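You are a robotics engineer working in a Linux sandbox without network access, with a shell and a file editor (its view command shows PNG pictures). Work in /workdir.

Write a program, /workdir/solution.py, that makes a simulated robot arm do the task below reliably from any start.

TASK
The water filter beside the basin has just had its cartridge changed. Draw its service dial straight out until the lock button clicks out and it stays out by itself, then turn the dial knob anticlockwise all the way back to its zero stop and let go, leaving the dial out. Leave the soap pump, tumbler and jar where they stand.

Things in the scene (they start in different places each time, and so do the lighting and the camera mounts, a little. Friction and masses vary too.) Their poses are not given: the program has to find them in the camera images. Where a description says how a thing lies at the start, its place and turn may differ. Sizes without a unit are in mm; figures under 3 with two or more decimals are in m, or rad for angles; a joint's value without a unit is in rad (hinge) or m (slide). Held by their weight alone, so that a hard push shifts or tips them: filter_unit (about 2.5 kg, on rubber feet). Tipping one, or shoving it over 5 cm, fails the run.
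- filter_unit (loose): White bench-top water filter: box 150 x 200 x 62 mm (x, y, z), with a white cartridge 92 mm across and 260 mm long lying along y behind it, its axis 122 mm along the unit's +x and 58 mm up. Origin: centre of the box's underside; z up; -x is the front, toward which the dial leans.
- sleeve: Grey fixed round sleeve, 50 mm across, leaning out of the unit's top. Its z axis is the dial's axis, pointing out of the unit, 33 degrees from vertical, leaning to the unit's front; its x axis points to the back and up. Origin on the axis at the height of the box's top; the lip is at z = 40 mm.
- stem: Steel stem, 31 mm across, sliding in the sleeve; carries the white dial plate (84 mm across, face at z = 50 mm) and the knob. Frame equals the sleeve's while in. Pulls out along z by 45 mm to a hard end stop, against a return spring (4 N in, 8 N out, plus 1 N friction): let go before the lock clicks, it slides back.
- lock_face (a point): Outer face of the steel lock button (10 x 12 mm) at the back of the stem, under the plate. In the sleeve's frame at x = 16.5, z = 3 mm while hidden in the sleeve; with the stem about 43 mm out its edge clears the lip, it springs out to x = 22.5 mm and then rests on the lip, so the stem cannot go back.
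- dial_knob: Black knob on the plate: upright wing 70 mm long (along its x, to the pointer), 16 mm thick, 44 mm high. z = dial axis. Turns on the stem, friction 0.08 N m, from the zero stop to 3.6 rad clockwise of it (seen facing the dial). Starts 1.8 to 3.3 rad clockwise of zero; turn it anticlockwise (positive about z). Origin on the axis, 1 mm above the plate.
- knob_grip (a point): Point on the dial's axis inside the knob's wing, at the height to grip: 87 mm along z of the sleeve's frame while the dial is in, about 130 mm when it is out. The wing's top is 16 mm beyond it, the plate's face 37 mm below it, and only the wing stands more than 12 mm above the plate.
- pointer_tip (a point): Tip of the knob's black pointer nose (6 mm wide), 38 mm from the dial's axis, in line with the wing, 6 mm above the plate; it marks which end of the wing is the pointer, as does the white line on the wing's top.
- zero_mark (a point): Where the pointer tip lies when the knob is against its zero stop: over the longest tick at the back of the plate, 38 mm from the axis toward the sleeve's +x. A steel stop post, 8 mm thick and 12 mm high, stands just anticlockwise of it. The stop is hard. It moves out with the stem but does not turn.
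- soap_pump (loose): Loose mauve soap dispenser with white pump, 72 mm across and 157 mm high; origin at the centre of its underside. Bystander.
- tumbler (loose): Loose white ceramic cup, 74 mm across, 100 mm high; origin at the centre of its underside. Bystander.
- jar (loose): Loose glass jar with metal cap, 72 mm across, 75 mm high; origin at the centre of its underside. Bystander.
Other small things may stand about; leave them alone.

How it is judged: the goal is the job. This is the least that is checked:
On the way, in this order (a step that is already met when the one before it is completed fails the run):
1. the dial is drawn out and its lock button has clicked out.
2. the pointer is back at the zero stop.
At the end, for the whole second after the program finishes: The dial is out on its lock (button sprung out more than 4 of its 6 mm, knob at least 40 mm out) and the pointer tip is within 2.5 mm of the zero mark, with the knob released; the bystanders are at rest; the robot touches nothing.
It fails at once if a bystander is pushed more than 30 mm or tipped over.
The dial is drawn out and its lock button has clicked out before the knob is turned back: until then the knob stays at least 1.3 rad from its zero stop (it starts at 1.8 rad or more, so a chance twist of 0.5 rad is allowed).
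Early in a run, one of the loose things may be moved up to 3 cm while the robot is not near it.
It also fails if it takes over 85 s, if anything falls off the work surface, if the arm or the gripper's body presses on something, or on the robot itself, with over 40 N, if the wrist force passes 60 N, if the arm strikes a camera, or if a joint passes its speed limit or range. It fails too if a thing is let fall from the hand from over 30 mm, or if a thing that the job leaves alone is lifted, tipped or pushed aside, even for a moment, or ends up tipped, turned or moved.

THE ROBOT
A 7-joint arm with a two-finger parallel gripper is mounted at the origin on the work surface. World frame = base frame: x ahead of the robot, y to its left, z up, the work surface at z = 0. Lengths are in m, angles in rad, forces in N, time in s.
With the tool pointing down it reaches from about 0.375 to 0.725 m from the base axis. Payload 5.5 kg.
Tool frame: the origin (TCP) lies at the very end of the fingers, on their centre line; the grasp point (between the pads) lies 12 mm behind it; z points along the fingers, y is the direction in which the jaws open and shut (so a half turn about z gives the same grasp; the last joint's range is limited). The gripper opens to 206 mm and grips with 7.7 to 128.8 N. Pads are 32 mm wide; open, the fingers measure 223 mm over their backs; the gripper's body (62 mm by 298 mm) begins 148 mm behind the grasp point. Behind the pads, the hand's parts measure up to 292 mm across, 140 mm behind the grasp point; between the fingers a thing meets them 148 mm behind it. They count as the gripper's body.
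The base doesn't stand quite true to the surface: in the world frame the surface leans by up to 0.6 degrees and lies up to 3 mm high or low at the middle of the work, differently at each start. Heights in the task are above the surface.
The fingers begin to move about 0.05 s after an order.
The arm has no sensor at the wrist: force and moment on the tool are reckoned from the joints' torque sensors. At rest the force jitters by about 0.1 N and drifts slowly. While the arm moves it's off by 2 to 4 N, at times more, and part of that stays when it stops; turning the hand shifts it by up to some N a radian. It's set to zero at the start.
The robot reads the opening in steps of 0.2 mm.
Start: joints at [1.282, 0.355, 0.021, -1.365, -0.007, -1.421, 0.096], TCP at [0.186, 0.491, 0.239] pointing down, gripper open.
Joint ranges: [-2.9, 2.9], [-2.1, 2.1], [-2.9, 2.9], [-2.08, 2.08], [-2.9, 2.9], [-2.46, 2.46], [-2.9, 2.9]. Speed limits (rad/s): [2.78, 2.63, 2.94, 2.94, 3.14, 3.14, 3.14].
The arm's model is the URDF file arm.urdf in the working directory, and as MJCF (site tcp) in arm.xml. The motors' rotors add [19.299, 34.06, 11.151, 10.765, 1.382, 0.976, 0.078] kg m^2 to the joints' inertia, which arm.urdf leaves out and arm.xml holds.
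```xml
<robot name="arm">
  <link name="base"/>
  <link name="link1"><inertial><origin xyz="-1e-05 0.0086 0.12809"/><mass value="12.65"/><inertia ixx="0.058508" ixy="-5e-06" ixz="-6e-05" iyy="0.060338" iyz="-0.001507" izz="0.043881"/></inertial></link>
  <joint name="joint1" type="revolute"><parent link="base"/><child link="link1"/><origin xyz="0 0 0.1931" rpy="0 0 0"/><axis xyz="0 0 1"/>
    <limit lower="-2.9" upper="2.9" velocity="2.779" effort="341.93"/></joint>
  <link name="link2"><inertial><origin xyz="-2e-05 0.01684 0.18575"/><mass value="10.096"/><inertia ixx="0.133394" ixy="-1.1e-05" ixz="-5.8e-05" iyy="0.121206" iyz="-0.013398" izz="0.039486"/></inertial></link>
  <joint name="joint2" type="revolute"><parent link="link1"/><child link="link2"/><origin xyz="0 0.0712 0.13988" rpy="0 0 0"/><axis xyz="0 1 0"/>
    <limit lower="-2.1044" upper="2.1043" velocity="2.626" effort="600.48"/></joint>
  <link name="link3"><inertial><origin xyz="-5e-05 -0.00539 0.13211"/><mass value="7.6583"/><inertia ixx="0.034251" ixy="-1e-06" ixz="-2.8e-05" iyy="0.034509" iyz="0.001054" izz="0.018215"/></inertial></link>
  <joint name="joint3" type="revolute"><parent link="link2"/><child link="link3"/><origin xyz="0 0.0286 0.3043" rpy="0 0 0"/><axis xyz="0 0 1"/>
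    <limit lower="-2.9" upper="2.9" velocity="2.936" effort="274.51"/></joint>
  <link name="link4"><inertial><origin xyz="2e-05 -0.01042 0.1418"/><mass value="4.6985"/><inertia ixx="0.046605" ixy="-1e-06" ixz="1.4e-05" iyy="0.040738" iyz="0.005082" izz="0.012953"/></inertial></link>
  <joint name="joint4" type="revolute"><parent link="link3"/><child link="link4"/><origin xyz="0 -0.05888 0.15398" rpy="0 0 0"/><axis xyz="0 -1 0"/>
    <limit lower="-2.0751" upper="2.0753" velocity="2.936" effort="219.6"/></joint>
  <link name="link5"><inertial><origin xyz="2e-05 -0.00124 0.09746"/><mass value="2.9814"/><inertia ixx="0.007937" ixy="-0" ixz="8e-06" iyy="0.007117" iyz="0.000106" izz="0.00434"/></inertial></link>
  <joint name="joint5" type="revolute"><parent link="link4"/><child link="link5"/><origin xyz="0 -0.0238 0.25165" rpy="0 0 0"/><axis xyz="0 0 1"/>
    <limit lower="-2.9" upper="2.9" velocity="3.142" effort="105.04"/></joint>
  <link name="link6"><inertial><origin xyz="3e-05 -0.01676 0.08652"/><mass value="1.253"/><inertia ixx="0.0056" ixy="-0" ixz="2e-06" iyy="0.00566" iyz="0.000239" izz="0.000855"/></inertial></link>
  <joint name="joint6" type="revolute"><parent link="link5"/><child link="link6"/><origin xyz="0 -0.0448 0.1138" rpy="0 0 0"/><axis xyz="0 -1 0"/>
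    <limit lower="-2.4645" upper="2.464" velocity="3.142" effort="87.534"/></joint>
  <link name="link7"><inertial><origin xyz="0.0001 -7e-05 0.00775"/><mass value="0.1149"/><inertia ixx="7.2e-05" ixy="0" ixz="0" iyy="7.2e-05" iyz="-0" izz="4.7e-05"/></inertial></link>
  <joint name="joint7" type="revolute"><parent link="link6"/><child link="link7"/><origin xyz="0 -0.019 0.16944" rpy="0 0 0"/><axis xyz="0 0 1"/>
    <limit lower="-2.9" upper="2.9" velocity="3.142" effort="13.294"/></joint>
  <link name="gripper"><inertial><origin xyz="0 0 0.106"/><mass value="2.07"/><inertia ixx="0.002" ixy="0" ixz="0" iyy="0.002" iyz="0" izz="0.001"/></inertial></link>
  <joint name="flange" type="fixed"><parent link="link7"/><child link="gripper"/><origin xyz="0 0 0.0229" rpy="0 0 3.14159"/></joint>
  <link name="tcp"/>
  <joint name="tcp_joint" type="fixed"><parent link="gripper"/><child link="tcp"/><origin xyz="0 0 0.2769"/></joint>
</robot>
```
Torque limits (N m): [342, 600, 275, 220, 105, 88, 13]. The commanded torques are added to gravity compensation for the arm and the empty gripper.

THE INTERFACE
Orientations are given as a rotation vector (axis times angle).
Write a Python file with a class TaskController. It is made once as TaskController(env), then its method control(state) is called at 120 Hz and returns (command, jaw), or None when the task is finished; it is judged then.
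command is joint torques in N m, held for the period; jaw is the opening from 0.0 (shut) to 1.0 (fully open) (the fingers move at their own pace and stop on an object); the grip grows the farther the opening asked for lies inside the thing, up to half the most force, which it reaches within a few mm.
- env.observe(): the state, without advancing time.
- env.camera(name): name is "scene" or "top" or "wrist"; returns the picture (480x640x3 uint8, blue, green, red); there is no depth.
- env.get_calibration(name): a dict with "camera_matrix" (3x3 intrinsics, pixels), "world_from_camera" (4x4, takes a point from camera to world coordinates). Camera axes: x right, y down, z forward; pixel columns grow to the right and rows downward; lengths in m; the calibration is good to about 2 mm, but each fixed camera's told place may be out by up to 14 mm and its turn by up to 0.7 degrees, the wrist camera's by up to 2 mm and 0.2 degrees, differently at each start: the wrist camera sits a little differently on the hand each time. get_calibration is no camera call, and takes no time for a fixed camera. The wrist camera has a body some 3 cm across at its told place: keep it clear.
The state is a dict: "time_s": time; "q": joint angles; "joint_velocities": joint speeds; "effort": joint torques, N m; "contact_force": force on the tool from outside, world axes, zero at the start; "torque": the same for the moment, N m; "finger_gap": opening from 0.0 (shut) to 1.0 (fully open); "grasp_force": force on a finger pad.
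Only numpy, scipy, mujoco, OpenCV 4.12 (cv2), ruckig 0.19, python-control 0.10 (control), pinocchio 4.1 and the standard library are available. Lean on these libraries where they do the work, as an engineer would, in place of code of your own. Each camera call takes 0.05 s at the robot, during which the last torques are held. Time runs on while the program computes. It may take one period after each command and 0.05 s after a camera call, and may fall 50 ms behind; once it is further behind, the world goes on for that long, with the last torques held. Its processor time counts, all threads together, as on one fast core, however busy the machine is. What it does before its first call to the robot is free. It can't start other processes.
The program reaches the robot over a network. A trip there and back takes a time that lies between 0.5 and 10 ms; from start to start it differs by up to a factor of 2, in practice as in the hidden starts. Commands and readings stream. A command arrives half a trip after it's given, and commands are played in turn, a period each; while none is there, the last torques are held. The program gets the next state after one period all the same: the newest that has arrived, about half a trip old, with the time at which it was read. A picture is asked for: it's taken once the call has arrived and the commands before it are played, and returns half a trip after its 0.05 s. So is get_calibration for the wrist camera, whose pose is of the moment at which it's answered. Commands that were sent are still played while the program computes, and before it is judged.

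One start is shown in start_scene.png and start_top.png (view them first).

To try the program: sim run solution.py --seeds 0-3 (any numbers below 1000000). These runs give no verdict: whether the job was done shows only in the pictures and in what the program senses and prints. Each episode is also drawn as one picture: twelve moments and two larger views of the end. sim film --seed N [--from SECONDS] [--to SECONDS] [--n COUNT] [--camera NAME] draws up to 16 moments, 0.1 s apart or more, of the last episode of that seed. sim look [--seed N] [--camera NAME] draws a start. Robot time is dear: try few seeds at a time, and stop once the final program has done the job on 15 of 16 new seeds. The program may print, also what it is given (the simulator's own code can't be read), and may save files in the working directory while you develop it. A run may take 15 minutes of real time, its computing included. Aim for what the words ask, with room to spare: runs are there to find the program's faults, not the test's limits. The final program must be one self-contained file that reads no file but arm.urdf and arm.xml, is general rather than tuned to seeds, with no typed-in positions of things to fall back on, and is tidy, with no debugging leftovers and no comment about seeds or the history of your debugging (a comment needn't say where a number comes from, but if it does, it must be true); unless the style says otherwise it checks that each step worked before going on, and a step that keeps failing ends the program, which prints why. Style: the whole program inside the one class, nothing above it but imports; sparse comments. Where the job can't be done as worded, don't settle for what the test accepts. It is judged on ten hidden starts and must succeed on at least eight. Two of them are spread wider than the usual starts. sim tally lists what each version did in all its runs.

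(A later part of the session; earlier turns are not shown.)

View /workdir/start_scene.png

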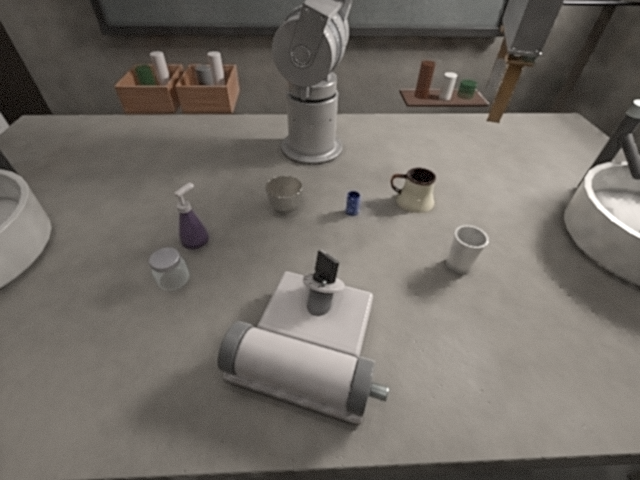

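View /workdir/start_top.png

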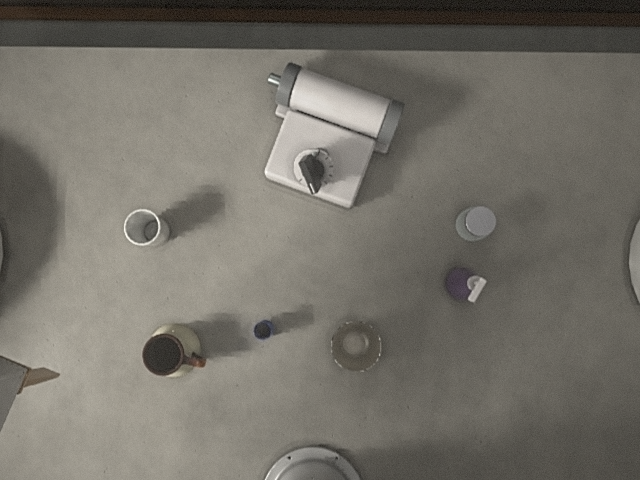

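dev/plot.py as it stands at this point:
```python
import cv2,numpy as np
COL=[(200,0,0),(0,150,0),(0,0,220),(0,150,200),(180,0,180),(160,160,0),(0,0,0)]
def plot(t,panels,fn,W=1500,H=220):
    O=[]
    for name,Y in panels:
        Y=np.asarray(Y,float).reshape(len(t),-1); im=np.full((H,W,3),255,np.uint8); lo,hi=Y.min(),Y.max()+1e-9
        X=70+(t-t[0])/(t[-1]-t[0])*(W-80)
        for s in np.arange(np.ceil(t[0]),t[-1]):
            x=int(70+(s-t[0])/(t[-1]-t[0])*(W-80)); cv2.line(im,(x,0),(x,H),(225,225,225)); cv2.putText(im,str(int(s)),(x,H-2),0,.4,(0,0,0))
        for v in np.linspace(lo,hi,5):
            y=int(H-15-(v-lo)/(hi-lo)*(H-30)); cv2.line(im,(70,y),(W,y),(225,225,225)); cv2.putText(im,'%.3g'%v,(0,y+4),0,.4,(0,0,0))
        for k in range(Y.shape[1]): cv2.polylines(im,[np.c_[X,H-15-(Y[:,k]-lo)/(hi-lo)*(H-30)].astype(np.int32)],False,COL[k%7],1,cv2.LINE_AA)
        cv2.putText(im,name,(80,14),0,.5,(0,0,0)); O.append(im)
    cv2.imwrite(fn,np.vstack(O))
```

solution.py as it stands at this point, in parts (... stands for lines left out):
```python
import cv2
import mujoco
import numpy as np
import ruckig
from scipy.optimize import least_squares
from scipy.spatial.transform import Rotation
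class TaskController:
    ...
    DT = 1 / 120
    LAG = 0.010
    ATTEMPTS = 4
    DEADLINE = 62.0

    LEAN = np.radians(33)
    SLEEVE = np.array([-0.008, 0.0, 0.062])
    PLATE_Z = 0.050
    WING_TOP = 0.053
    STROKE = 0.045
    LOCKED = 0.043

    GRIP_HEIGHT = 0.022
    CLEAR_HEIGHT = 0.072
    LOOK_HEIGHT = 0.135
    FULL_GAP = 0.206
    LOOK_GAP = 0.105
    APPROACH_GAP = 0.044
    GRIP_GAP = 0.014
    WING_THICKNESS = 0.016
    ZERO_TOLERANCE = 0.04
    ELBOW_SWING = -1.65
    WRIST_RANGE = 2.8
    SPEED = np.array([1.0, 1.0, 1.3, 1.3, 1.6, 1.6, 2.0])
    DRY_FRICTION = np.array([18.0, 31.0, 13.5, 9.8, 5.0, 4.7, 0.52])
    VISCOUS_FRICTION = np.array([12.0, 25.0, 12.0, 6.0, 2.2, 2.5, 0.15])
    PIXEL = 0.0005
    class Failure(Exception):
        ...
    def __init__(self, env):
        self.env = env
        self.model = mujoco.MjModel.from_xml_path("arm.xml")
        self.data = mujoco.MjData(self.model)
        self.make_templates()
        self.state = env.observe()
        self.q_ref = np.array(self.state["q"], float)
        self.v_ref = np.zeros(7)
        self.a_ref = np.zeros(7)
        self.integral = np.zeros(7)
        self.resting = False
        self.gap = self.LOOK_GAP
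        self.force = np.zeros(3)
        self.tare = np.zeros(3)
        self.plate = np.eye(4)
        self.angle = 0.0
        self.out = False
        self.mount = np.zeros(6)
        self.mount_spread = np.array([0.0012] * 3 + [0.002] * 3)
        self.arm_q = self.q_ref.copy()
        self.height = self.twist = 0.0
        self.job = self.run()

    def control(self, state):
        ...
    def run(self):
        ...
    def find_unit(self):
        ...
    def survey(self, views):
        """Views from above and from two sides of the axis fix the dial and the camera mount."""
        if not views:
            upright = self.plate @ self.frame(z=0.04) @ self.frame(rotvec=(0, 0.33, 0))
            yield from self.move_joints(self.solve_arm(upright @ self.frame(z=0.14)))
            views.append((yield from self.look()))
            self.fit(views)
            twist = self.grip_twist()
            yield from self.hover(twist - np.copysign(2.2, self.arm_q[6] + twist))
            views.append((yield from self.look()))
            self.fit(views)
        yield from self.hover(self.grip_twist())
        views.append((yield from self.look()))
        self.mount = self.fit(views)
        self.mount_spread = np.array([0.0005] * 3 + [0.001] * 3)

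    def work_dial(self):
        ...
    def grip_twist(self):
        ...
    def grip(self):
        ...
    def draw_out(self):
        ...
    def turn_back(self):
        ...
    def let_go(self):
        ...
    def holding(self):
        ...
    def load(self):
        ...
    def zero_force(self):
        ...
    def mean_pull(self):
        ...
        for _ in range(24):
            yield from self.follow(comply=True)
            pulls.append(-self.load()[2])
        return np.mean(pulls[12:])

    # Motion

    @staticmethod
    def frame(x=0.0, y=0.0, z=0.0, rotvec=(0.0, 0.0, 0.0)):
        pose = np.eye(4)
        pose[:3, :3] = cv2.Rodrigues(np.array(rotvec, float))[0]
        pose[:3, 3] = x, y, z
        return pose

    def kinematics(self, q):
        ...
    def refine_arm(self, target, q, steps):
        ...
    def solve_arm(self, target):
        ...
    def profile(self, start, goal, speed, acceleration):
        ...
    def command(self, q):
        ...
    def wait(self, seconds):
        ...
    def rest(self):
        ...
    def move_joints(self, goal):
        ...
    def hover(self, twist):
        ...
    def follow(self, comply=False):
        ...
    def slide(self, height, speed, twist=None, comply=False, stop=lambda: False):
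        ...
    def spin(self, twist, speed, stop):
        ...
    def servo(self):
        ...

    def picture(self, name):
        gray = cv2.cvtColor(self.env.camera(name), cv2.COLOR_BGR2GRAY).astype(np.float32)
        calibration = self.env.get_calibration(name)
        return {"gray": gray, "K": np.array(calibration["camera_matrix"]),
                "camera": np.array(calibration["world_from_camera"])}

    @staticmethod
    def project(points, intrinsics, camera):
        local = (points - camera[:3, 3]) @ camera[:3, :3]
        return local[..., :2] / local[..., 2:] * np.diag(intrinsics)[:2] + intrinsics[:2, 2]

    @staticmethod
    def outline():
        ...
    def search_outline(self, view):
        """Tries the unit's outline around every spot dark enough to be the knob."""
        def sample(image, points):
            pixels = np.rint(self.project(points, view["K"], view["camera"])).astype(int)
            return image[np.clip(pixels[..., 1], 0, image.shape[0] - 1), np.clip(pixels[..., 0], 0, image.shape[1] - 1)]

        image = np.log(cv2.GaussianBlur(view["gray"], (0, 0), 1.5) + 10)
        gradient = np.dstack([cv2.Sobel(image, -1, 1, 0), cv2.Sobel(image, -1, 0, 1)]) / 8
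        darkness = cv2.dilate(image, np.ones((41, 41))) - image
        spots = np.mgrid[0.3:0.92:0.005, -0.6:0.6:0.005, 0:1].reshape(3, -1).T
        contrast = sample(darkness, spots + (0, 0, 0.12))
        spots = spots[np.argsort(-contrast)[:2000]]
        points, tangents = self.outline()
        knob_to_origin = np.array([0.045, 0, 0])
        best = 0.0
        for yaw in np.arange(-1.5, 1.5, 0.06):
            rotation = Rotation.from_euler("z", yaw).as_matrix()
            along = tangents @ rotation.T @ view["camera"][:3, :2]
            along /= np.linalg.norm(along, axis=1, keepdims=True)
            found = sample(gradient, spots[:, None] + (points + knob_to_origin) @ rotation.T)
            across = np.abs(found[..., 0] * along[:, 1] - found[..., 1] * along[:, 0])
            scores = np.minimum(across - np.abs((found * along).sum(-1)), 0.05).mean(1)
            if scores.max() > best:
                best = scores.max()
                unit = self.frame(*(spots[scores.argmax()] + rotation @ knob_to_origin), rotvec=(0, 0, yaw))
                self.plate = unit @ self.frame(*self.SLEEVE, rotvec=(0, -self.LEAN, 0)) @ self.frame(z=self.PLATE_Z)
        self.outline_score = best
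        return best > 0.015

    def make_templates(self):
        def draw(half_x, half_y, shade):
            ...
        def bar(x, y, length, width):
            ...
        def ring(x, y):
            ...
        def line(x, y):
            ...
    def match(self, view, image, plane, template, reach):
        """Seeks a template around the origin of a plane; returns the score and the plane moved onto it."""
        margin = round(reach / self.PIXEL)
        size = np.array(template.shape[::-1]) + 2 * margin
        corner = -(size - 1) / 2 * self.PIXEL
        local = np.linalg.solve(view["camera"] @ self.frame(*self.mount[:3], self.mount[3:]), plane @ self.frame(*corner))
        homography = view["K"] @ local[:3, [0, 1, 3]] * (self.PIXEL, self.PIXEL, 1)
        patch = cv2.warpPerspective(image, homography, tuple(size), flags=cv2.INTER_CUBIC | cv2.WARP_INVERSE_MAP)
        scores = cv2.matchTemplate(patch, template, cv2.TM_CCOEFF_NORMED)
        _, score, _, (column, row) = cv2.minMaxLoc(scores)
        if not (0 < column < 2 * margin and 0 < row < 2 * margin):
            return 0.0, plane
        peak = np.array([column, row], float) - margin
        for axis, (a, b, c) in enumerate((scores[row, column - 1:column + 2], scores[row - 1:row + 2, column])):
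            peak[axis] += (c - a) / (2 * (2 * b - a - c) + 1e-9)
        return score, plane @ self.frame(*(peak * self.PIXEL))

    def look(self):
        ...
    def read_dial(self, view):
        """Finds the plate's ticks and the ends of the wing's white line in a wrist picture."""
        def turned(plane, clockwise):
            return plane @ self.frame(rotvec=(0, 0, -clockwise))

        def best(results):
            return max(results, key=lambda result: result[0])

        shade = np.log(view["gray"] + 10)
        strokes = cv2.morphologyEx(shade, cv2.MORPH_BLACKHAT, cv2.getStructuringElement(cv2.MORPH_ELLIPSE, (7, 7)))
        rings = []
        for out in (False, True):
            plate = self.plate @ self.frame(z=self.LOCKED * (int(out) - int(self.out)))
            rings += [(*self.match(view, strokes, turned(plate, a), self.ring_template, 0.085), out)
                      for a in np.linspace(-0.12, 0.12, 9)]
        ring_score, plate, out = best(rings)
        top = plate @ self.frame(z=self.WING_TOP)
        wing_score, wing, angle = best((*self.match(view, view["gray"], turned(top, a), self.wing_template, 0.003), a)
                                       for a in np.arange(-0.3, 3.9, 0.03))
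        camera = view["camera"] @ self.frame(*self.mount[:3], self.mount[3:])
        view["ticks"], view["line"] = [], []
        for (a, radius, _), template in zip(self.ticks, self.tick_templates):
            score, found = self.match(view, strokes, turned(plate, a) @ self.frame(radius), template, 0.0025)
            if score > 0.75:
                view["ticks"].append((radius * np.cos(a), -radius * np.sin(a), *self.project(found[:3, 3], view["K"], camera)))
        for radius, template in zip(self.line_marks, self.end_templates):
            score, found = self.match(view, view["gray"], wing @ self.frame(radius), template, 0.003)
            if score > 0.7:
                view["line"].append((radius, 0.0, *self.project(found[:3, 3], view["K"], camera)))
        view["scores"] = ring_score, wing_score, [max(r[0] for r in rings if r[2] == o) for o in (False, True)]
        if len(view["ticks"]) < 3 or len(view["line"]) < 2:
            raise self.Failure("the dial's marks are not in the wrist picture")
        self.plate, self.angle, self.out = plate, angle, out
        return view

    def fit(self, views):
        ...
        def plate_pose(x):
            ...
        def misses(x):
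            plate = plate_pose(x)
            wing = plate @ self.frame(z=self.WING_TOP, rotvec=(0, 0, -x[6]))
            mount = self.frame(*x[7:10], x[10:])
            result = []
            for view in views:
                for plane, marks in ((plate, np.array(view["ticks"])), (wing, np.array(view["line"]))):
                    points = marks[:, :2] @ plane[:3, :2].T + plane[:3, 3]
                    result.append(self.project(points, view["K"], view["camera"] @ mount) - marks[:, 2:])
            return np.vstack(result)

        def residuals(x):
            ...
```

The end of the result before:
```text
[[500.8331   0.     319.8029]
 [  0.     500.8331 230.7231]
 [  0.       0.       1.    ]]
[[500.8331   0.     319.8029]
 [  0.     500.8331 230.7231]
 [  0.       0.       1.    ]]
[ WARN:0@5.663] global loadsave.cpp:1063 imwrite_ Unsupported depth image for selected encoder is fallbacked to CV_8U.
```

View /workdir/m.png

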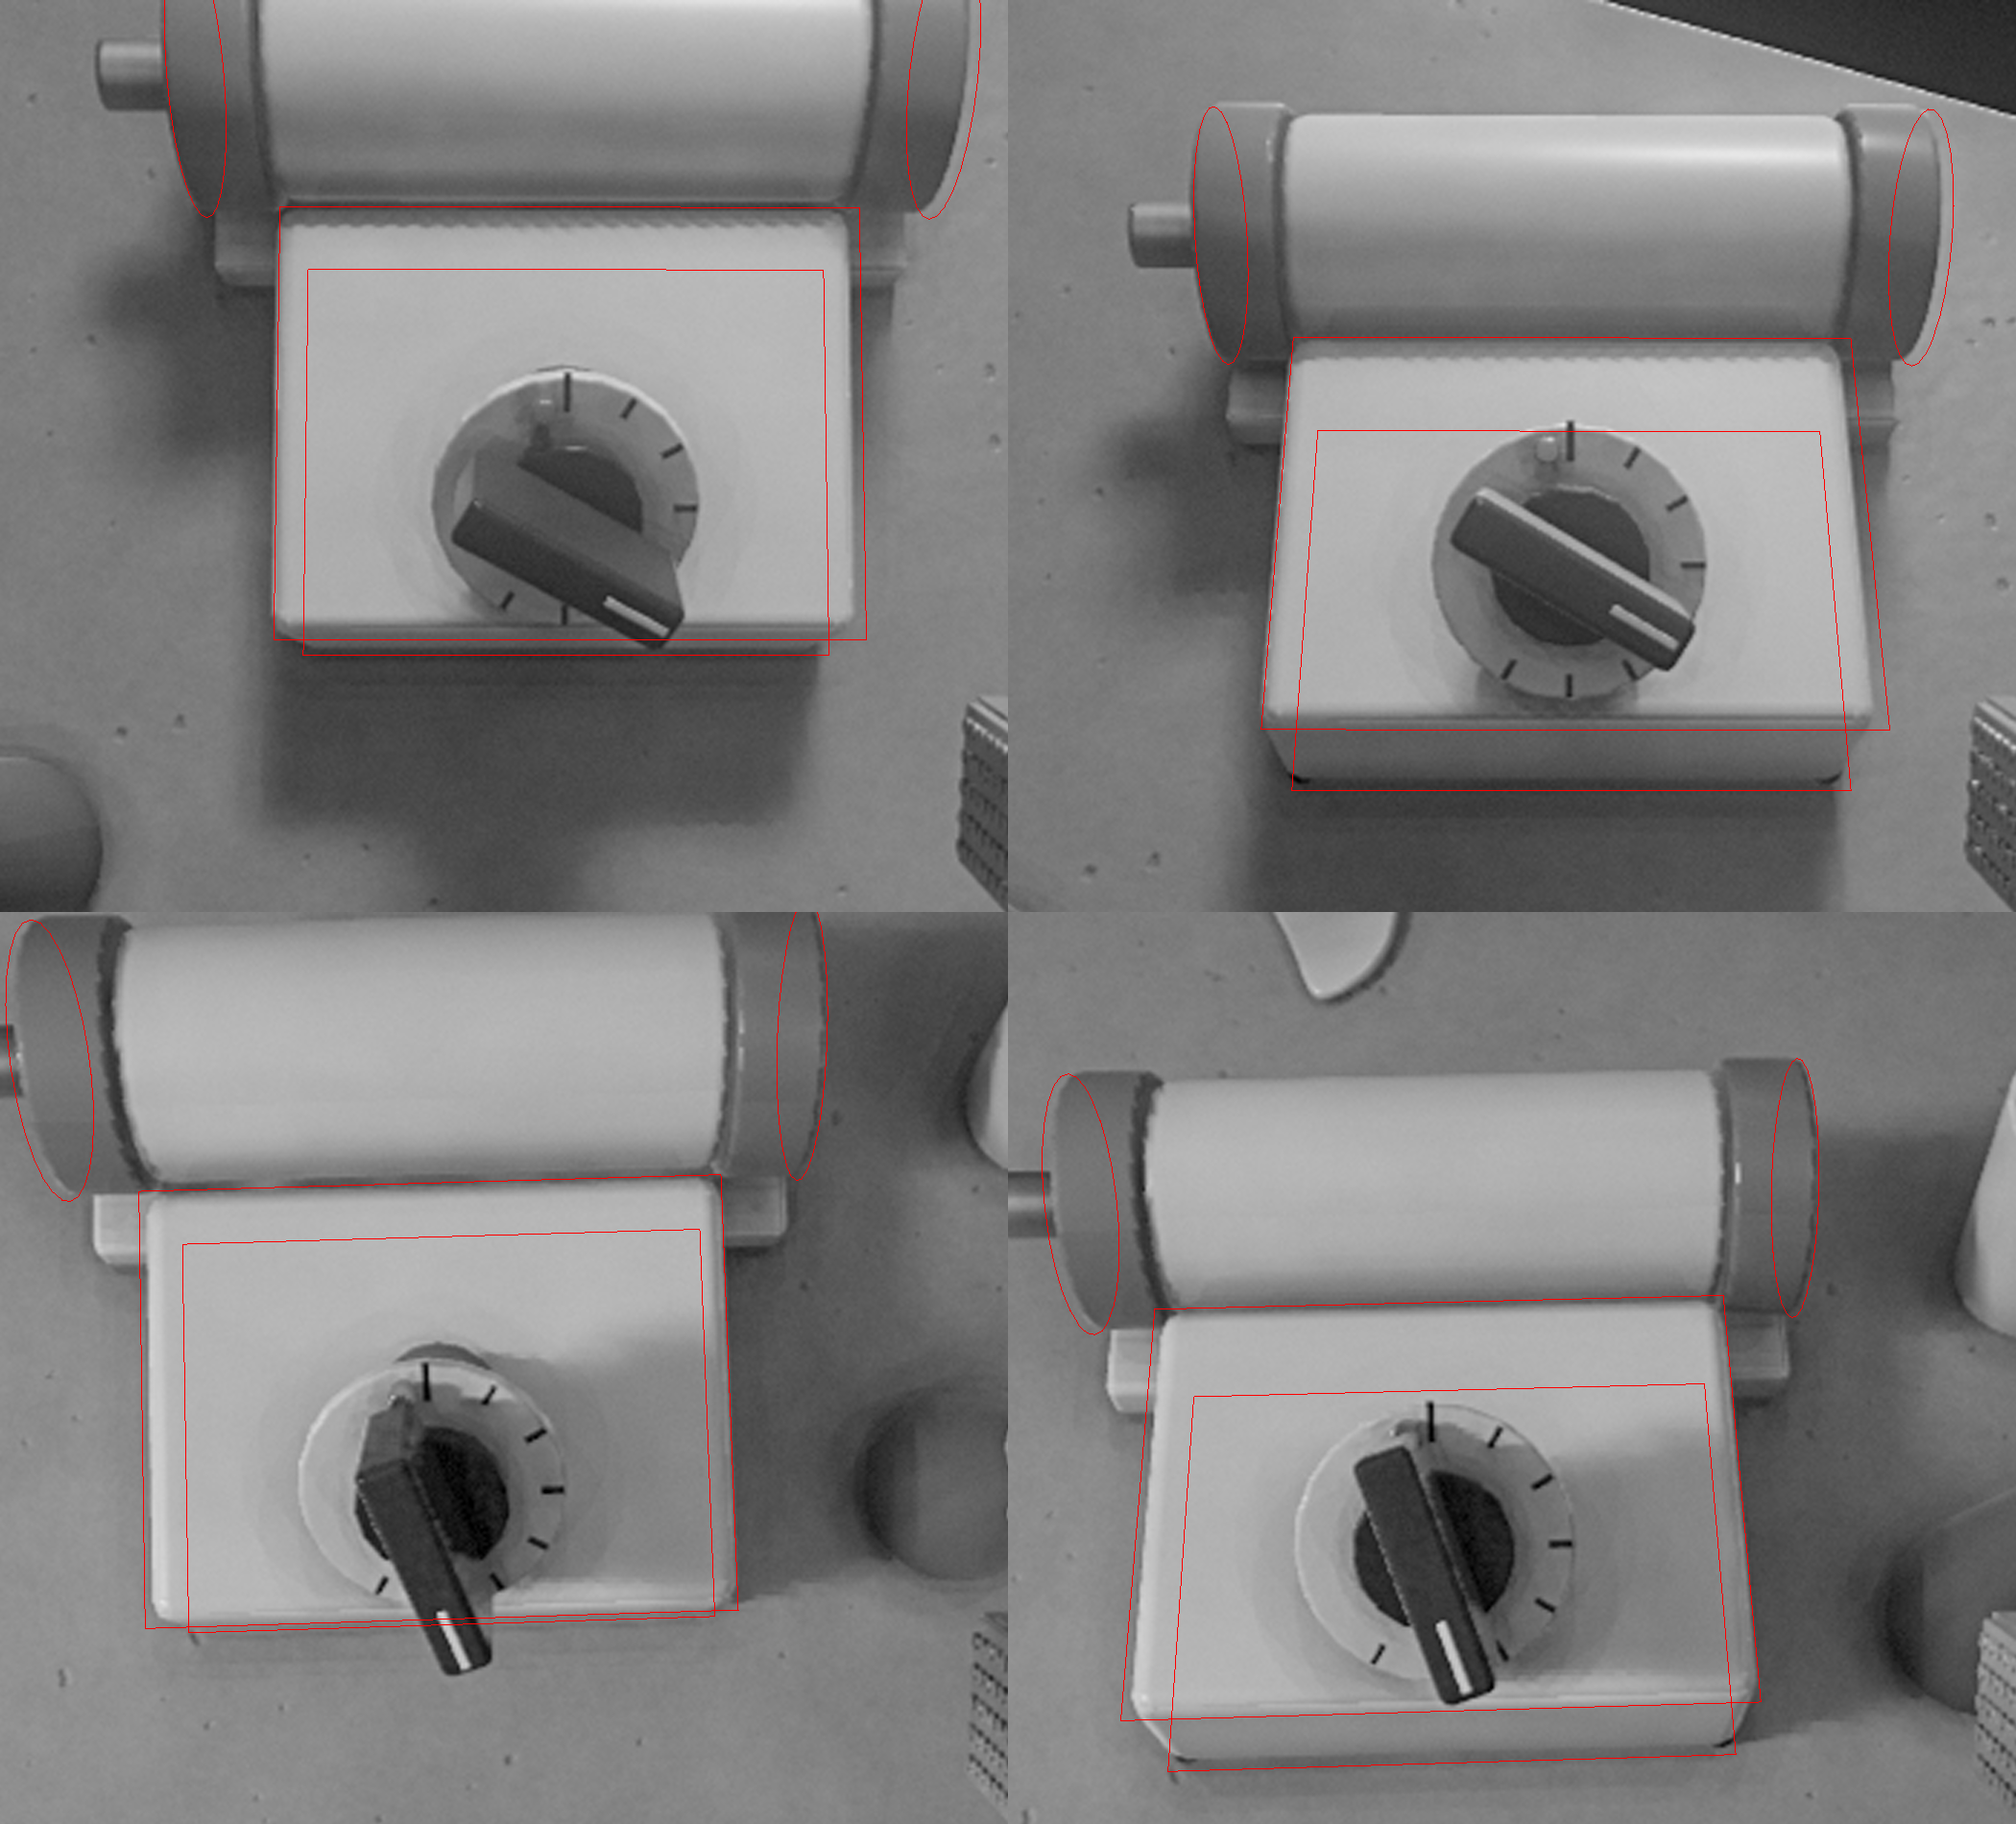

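```bash
cd /workdir; python - <<'E'
s=open('solution.py').read()
def R(a,b):
    global s
    assert a in s,a
    s=s.replace(a,b)
R("self.mount = np.zeros(6)","self.mount = np.zeros(7)")
R("np.array([0.0012] * 3 + [0.002] * 3)","np.array([0.0012] * 3 + [0.002] * 3 + [0.03])")
R("np.array([0.0005] * 3 + [0.001] * 3)","np.array([0.0005] * 3 + [0.001] * 3 + [0.003])")
R("WING_TOP = 0.053","WING_TOP = 0.0533")
R("""    @staticmethod
    def project(""","""    def corrected(self, view, mount):
        \"\"\"Intrinsics and pose of the wrist camera; mount holds its shift, turn and focal length error.\"\"\"
        zoom = np.diag([1 + mount[6], 1 + mount[6], 1])
        return view["K"] @ zoom, view["camera"] @ self.frame(*mount[:3], mount[3:6])

    @staticmethod
    def project(""")
R("""        local = np.linalg.solve(view["camera"] @ self.frame(*self.mount[:3], self.mount[3:]), plane @ self.frame(*corner))
        homography = view["K"] @""","""        intrinsics, camera = self.corrected(view, self.mount)
        local = np.linalg.solve(camera, plane @ self.frame(*corner))
        homography = intrinsics @""")
R("""        camera = view["camera"] @ self.frame(*self.mount[:3], self.mount[3:])
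""","""        camera = self.corrected(view, self.mount)
""")
R("""view["K"], camera)))""","*camera)))")
R("""            mount = self.frame(*x[7:10], x[10:])
""","")
R("""view["K"], view["camera"] @ mount)""","*self.corrected(view, x[7:]))")
R("darkness = cv2.dilate(image, np.ones((41, 41))) - image","darkness = cv2.morphologyEx(image, cv2.MORPH_BLACKHAT, np.ones((35, 35), np.uint8))")
R("[:2000]","[:1200]")
open('solution.py','w').write(s)
E
sed -i '/row=\[\]/,$d' dev/tv.py; python dev/tv.py
cat > dev/off.py <<'E'
import sys; sys.path.insert(0,'.'); sys.path.insert(0,'dev')
from solution import *; from plot import plot
np.set_printoptions(precision=2,suppress=True,linewidth=170)
Q0=np.array([1.282, 0.355, 0.021, -1.365, -0.007, -1.421, 0.096])
class Env:
    def observe(s): return {"q":Q0}
def setplate(c,r,b,yaw):
    c.plate=c.frame(r*np.cos(b),r*np.sin(b),0,(0,0,b+yaw))@c.frame(*c.SLEEVE,rotvec=(0,-c.LEAN,0))@c.frame(z=.05)
def job(c,log):
    l=c.q_ref.copy(); l[1]-=.25; yield from c.move_joints(l)
    up=c.plate@c.frame(z=.04)@c.frame(rotvec=(0,.33,0))@c.frame(z=.14)
    yield from c.move_joints(c.solve_arm(up)); yield from c.rest(); log.append('a')
    t=c.grip_twist(); yield from c.hover(t-np.copysign(2.2,c.arm_q[6]+t)); yield from c.rest()
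    yield from c.hover(c.grip_twist()); yield from c.rest(); log.append('b')
    t=c.grip_twist(); c.arm_q=c.q_ref-c.twist*np.eye(7)[6]
    yield from c.slide(c.CLEAR_HEIGHT,.12,twist=t); yield from c.wait(.25)
    yield from c.slide(c.GRIP_HEIGHT,.06); yield from c.wait(.5);log.append('c')
    yield from c.slide(.061,.03); yield from c.wait(.2); yield from c.slide(.067,.005); yield from c.wait(.2); yield from c.slide(.065,.004)
    yield from c.spin(max(c.twist-c.angle+.12,-2.8-c.arm_q[6]),1,lambda:False); yield from c.spin(c.twist-.15,.12,lambda:False);log.append('d')
    yield from c.slide(.18,.12); yield from c.rest()
if sys.argv[1]=='kin':
  for r in (.49,.52,.55,.65,.78):
   for b in (-.5,.5):
    for yaw in (-.7,-.35,0,.35,.7):
        c=TaskController(Env()); setplate(c,r,b,yaw); c.angle=3.3; log=[]; Z=[];Q=[];E=[0];V=[];A=[0]
        try:
          for _ in job(c,log):
            p,Rm,_=c.kinematics(c.q_ref); Q.append(c.q_ref)
            if log[-1:] in ([],['a']): Z.append(p[2])
            if log[-1:] in (['b'],['c'],['d']): V.append(abs(c.v_ref[:6]).max()); A.append(np.linalg.norm((np.linalg.inv(c.plate)@np.r_[p,1])[:2]))
            if log[-1:]==['c']: E.append(np.arccos(min(1,-Rm[:,2]@c.plate[:3,2])))
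        except c.Failure as e: print(r,b,yaw,e,log); continue
        Q=np.array(Q); print(r,b,yaw,'minz %.3f'%min(Z[130:]),'tilt %.3f'%max(E),'off %.4f'%max(A),'vmax %.2f'%max(V),'regrip' if c.twist<-.5 else '',Q.min(0),Q.max(0),len(Q)//120)
else:
  for fs,delay in ((1,1),(.8,3),(1.2,2)):
    c=TaskController(Env()); setplate(c,.55,-.2,-.1); c.angle=2.5; log=[]; c.job=job(c,log)
    m=mujoco.MjModel.from_xml_path('arm.xml'); m.opt.timestep=1/1200; m.opt.gravity[:]=0; m.opt.noslip_iterations=10
    m.dof_frictionloss[:]=c.DRY_FRICTION*fs; m.dof_damping[:]=c.VISCOUS_FRICTION*fs; d=mujoco.MjData(m); d.qpos[:]=Q0
    U=[np.zeros(7)]*delay; L=[]
    while True:
        o=c.control({"q":d.qpos.copy(),"joint_velocities":d.qvel+np.random.randn(7)*4e-4,"contact_force":np.zeros(3),"time_s":d.time})
        if o is None: break
        U.append(o[0]); d.qfrc_applied[:]=U.pop(0)
        e=c.q_ref-c.LAG*c.v_ref-d.qpos; J=c.kinematics(d.qpos)[2]
        L.append(np.r_[d.time,(J@e)[:3]@c.plate[:3,:3]*1e3,e[6],o[0]/c.DRY_FRICTION])
        mujoco.mj_step(m,d,10)
    L=np.array(L); plot(L[:,0],[('mm',L[:,1:4]),('e7',L[:,4]),('tau/f',L[:,5:])],f'/tmp/p{delay}.png',H=180)
  cv2.imwrite('p.png',np.vstack([cv2.imread(f'/tmp/p{k}.png') for k in (1,2,3)]))
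E
python dev/off.py kin; python dev/off.py dyn
```

View /workdir/p.png

```text
True 0.03763982353419204 [0.6091 0.2284 0.1039] 0.5027360916137695
(0.46253007650375366, 0.9295673370361328, [0.46253007650375366, 0.18248631060123444]) 6 2 False [ 0.6435  0.2008  0.1035 -0.0006  0.0018  0.3601  2.0855  0.     -0.     -0.0001  0.0003  0.     -0.     -0.0223] [0.1101 0.3376 0.4642] 0.3326551914215088
(0.6376221776008606, 0.9332423210144043, [0.6376221776008606, 0.27024900913238525]) 7 2 False [ 0.6443  0.2013  0.1023 -0.0017  0.0032  0.3594  2.0855  0.     -0.0005 -0.0001  0.0011 -0.0004 -0.0004 -0.0208] [0.176  0.2572 0.626 ] 0.34227919578552246
(0.5987784266471863, 0.940260648727417, [0.5987784266471863, 0.23210041224956512]) 7 2 False [ 0.6458  0.1992  0.1024 -0.0028  0.0059  0.359   2.09    0.0022 -0.0012 -0.0001  0.0008  0.0001 -0.0004 -0.022 ] [0.1823 0.2405 0.6096] 0.36764025688171387
(0.5092132687568665, 0.9334849715232849, [0.5092132687568665, 0.25466951727867126]) 6 2 False [ 0.6458  0.1992  0.1025 -0.0034  0.009   0.3587  2.093   0.0019 -0.0017 -0.0002 -0.0003  0.0007 -0.0001 -0.0224] [0.1987 0.3654 0.6517] 0.39607691764831543
True 0.03762360321433484 [ 0.5191 -0.1284  0.1039] 0.5254933834075928
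(0.5075483918190002, 0.9769924283027649, [0.5075483918190002, 0.24828821420669556]) 7 2 False [ 0.5226 -0.1208  0.1033  0.0012 -0.0053 -0.3292  2.831   0.     -0.     -0.0001 -0.0005  0.0004 -0.     -0.029 ] [0.0972 0.227  0.4183] 0.3212759494781494
(0.5477154850959778, 0.9725445508956909, [0.5477154850959778, 0.2678277790546417]) 7 2 False [ 0.5229 -0.1209  0.1016  0.0014 -0.0035 -0.3293  2.8288 -0.     -0.0001 -0.0001 -0.0002  0.0005 -0.     -0.0251] [0.1289 0.2953 0.5117] 0.33844971656799316
(0.5607282519340515, 0.9534128308296204, [0.5607282519340515, 0.24767397344112396]) 7 2 False [ 0.5246 -0.1213  0.102   0.0032 -0.0026 -0.3297  2.8281  0.     -0.0017 -0.0001  0.0002 -0.0003 -0.0002 -0.0253] [0.1372 0.2456 0.5678] 0.3708508014678955
(0.5148780345916748, 0.9543401598930359, [0.5148780345916748, 0.25071489810943604]) 7 2 False [ 0.5246 -0.1212  0.1021  0.0042 -0.0019 -0.3292  2.8259  0.0003 -0.0021 -0.0001 -0.0006 -0.0008 -0.0004 -0.0253] [0.151  0.2783 1.2091] 0.3912353515625
0.49 -0.5 -0.7 minz 0.214 tilt 0.000 off 0.0000 vmax 0.49 regrip [ 0.68  0.1  -1.65 -1.92 -0.01 -1.45 -2.8 ] [ 1.28  1.36  0.02 -1.36  1.26 -0.99  0.76] 20
0.49 -0.5 -0.35 the dial is out of the arm's reach ['a']
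0.49 -0.5 0 the dial is out of the arm's reach ['a']
0.49 -0.5 0.35 the dial is out of the arm's reach ['a']
0.49 -0.5 0.7 minz 0.217 tilt 0.000 off 0.0000 vmax 0.28  [-0.52  0.1  -1.65 -1.89 -0.01 -2.   -2.46] [ 1.28  1.27  0.02 -1.36  1.63 -1.42  0.9 ] 19
0.49 0.5 -0.7 minz 0.214 tilt 0.000 off 0.0000 vmax 0.49 regrip [ 1.28  0.1  -1.65 -1.92 -0.01 -1.45 -2.8 ] [ 2.26  1.36  0.02 -1.36  1.26 -0.99  0.76] 20
0.49 0.5 -0.35 the dial is out of the arm's reach ['a']
0.49 0.5 0 the dial is out of the arm's reach ['a']
0.49 0.5 0.35 the dial is out of the arm's reach ['a']
0.49 0.5 0.7 minz 0.217 tilt 0.000 off 0.0000 vmax 0.28  [ 0.48  0.1  -1.65 -1.89 -0.01 -2.   -2.46] [ 1.28  1.27  0.02 -1.36  1.63 -1.42  0.9 ] 19
0.52 -0.5 -0.7 minz 0.216 tilt 0.000 off 0.0000 vmax 0.46 regrip [ 0.58  0.1  -1.65 -1.86 -0.01 -1.49 -2.8 ] [ 1.28  1.37  0.02 -1.36  1.28 -1.01  0.69] 20
0.52 -0.5 -0.35 the dial is out of the arm's reach ['a']
0.52 -0.5 0 the dial is out of the arm's reach ['a']
0.52 -0.5 0.35 the dial is out of the arm's reach ['a']
0.52 -0.5 0.7 minz 0.217 tilt 0.000 off 0.0000 vmax 0.27  [-0.5   0.1  -1.65 -1.83 -0.01 -1.99 -2.37] [ 1.28  1.29  0.02 -1.36  1.68 -1.42  0.98] 19
0.52 0.5 -0.7 minz 0.216 tilt 0.000 off 0.0000 vmax 0.46 regrip [ 1.28  0.1  -1.65 -1.86 -0.01 -1.49 -2.8 ] [ 2.15  1.37  0.02 -1.36  1.28 -1.01  0.69] 20
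0.52 0.5 -0.35 the dial is out of the arm's reach ['a']
0.52 0.5 0 the dial is out of the arm's reach ['a']
0.52 0.5 0.35 the dial is out of the arm's reach ['a']
0.52 0.5 0.7 minz 0.217 tilt 0.000 off 0.0000 vmax 0.27  [ 0.5   0.1  -1.65 -1.83 -0.01 -1.99 -2.37] [ 1.28  1.29  0.02 -1.36  1.68 -1.42  0.98] 19
0.55 -0.5 -0.7 minz 0.217 tilt 0.000 off 0.0000 vmax 0.42 regrip [ 0.49  0.1  -1.65 -1.79 -0.01 -1.52 -2.8 ] [ 1.28  1.39  0.02 -1.35  1.29 -1.03  0.64] 20
0.55 -0.5 -0.35 minz 0.217 tilt 0.000 off 0.0000 vmax 0.90 regrip [ 0.48  0.1  -1.65 -1.99 -0.01 -1.46 -2.8 ] [ 1.32  1.24  0.02 -1.36  1.55 -0.79  2.33] 20
0.55 -0.5 0 the dial is out of the arm's reach ['a']
0.55 -0.5 0.35 minz 0.217 tilt 0.000 off 0.0000 vmax 0.51  [-0.08  0.1  -1.65 -1.98 -0.01 -1.69 -1.92] [ 1.28  1.19  0.02 -1.36  1.74 -1.33  1.53] 19
0.55 -0.5 0.7 minz 0.217 tilt 0.000 off 0.0000 vmax 0.25  [-0.48  0.1  -1.65 -1.77 -0.01 -2.   -2.28] [ 1.28  1.3   0.02 -1.31  1.73 -1.42  1.06] 19
0.55 0.5 -0.7 minz 0.217 tilt 0.000 off 0.0000 vmax 0.42 regrip [ 1.28  0.1  -1.65 -1.79 -0.01 -1.52 -2.8 ] [ 2.05  1.39  0.02 -1.35  1.29 -1.03  0.64] 20
0.55 0.5 -0.35 minz 0.217 tilt 0.000 off 0.0000 vmax 0.90 regrip [ 1.28  0.1  -1.65 -1.99 -0.01 -1.46 -2.8 ] [ 2.32  1.24  0.02 -1.36  1.55 -0.79  2.33] 20
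0.55 0.5 0 the dial is out of the arm's reach ['a']
0.55 0.5 0.35 minz 0.217 tilt 0.000 off 0.0000 vmax 0.51  [ 0.92  0.1  -1.65 -1.98 -0.01 -1.69 -1.92] [ 1.28  1.19  0.02 -1.36  1.74 -1.33  1.53] 19
0.55 0.5 0.7 minz 0.217 tilt 0.000 off 0.0000 vmax 0.25  [ 0.52  0.1  -1.65 -1.77 -0.01 -2.   -2.28] [ 1.28  1.3   0.02 -1.31  1.73 -1.42  1.06] 19
0.65 -0.5 -0.7 minz 0.217 tilt 0.000 off 0.0000 vmax 0.32 regrip [ 0.25  0.1  -1.65 -1.55 -0.01 -1.62 -2.8 ] [ 1.28  1.43  0.02 -1.07  1.33 -1.09  0.55] 20
0.65 -0.5 -0.35 minz 0.217 tilt 0.000 off 0.0000 vmax 0.50 regrip [ 0.23  0.1  -1.65 -1.76 -0.01 -1.58 -2.8 ] [ 1.28  1.33  0.02 -1.2   1.6  -0.97  2.09] 19
0.65 -0.5 0 minz 0.217 tilt 0.000 off 0.0000 vmax 0.53  [ 0.11  0.1  -1.65 -1.84 -0.01 -1.62 -1.19] [ 1.28  1.26  0.02 -1.24  1.78 -1.04  2.27] 19
0.65 -0.5 0.35 minz 0.217 tilt 0.000 off 0.0000 vmax 0.32  [-0.08  0.1  -1.65 -1.75 -0.01 -1.74 -1.7 ] [ 1.28  1.28  0.02 -1.19  1.85 -1.42  1.65] 19
0.65 -0.5 0.7 minz 0.217 tilt 0.000 off 0.0000 vmax 0.22  [-0.46  0.1  -1.65 -1.53 -0.01 -1.99 -2.02] [ 1.28  1.34  0.02 -1.04  1.87 -1.42  1.33] 19
0.65 0.5 -0.7 minz 0.217 tilt 0.000 off 0.0000 vmax 0.32 regrip [ 1.25  0.1  -1.65 -1.55 -0.01 -1.62 -2.8 ] [ 1.76  1.43  0.02 -1.07  1.33 -1.09  0.55] 20
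0.65 0.5 -0.35 minz 0.217 tilt 0.000 off 0.0000 vmax 0.50 regrip [ 1.23  0.1  -1.65 -1.76 -0.01 -1.58 -2.8 ] [ 1.81  1.33  0.02 -1.2   1.6  -0.97  2.09] 19
0.65 0.5 0 minz 0.217 tilt 0.000 off 0.0000 vmax 0.53  [ 1.11  0.1  -1.65 -1.84 -0.01 -1.62 -1.19] [ 1.58  1.26  0.02 -1.24  1.78 -1.04  2.27] 19
0.65 0.5 0.35 minz 0.217 tilt 0.000 off 0.0000 vmax 0.32  [ 0.92  0.1  -1.65 -1.75 -0.01 -1.74 -1.7 ] [ 1.28  1.28  0.02 -1.19  1.85 -1.42  1.65] 19
0.65 0.5 0.7 minz 0.217 tilt 0.000 off 0.0000 vmax 0.22  [ 0.54  0.1  -1.65 -1.53 -0.01 -1.99 -2.02] [ 1.28  1.34  0.02 -1.04  1.87 -1.42  1.33] 19
0.78 -0.5 -0.7 minz 0.217 tilt 0.000 off 0.0000 vmax 0.22 regrip [-0.05  0.1  -1.65 -1.36 -0.01 -1.72 -2.8 ] [ 1.28  1.47  0.02 -0.6   1.32 -1.14  0.59] 20
0.78 -0.5 -0.35 minz 0.217 tilt 0.000 off 0.0000 vmax 0.31 regrip [-0.05  0.1  -1.65 -1.43 -0.01 -1.68 -2.8 ] [ 1.28  1.41  0.02 -0.78  1.61 -1.13  2.11] 19
0.78 -0.5 0 minz 0.217 tilt 0.000 off 0.0000 vmax 0.30  [-0.13  0.1  -1.65 -1.52 -0.01 -1.71 -0.99] [ 1.28  1.36  0.02 -0.84  1.83 -1.28  2.37] 20
0.78 -0.5 0.35 minz 0.217 tilt 0.000 off 0.0000 vmax 0.23  [-0.29  0.1  -1.65 -1.42 -0.01 -1.8  -1.44] [ 1.28  1.36  0.02 -0.77  1.94 -1.42  1.91] 20
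0.78 -0.5 0.7 minz 0.217 tilt 0.000 off 0.0000 vmax 0.18  [-0.51  0.1  -1.65 -1.36 -0.01 -1.94 -1.71] [ 1.28  1.39  0.02 -0.58  2.01 -1.42  1.64] 20
0.78 0.5 -0.7 minz 0.217 tilt 0.000 off 0.0000 vmax 0.22 regrip [ 0.95  0.1  -1.65 -1.36 -0.01 -1.72 -2.8 ] [ 1.45  1.47  0.02 -0.6   1.32 -1.14  0.59] 20
0.78 0.5 -0.35 minz 0.217 tilt 0.000 off 0.0000 vmax 0.31 regrip [ 0.95  0.1  -1.65 -1.43 -0.01 -1.68 -2.8 ] [ 1.45  1.41  0.02 -0.78  1.61 -1.13  2.11] 19
0.78 0.5 0 minz 0.217 tilt 0.000 off 0.0000 vmax 0.30  [ 0.87  0.1  -1.65 -1.52 -0.01 -1.71 -0.99] [ 1.28  1.36  0.02 -0.84  1.83 -1.28  2.37] 19
0.78 0.5 0.35 minz 0.217 tilt 0.000 off 0.0000 vmax 0.23  [ 0.71  0.1  -1.65 -1.42 -0.01 -1.8  -1.44] [ 1.28  1.36  0.02 -0.77  1.94 -1.42  1.91] 19
0.78 0.5 0.7 minz 0.217 tilt 0.000 off 0.0000 vmax 0.18  [ 0.49  0.1  -1.65 -1.36 -0.01 -1.94 -1.71] [ 1.28  1.39  0.02 -0.58  2.01 -1.42  1.64] 19
Giving up: the dial is out of the arm's reach
Giving up: the dial is out of the arm's reach
Giving up: the dial is out of the arm's reach
```

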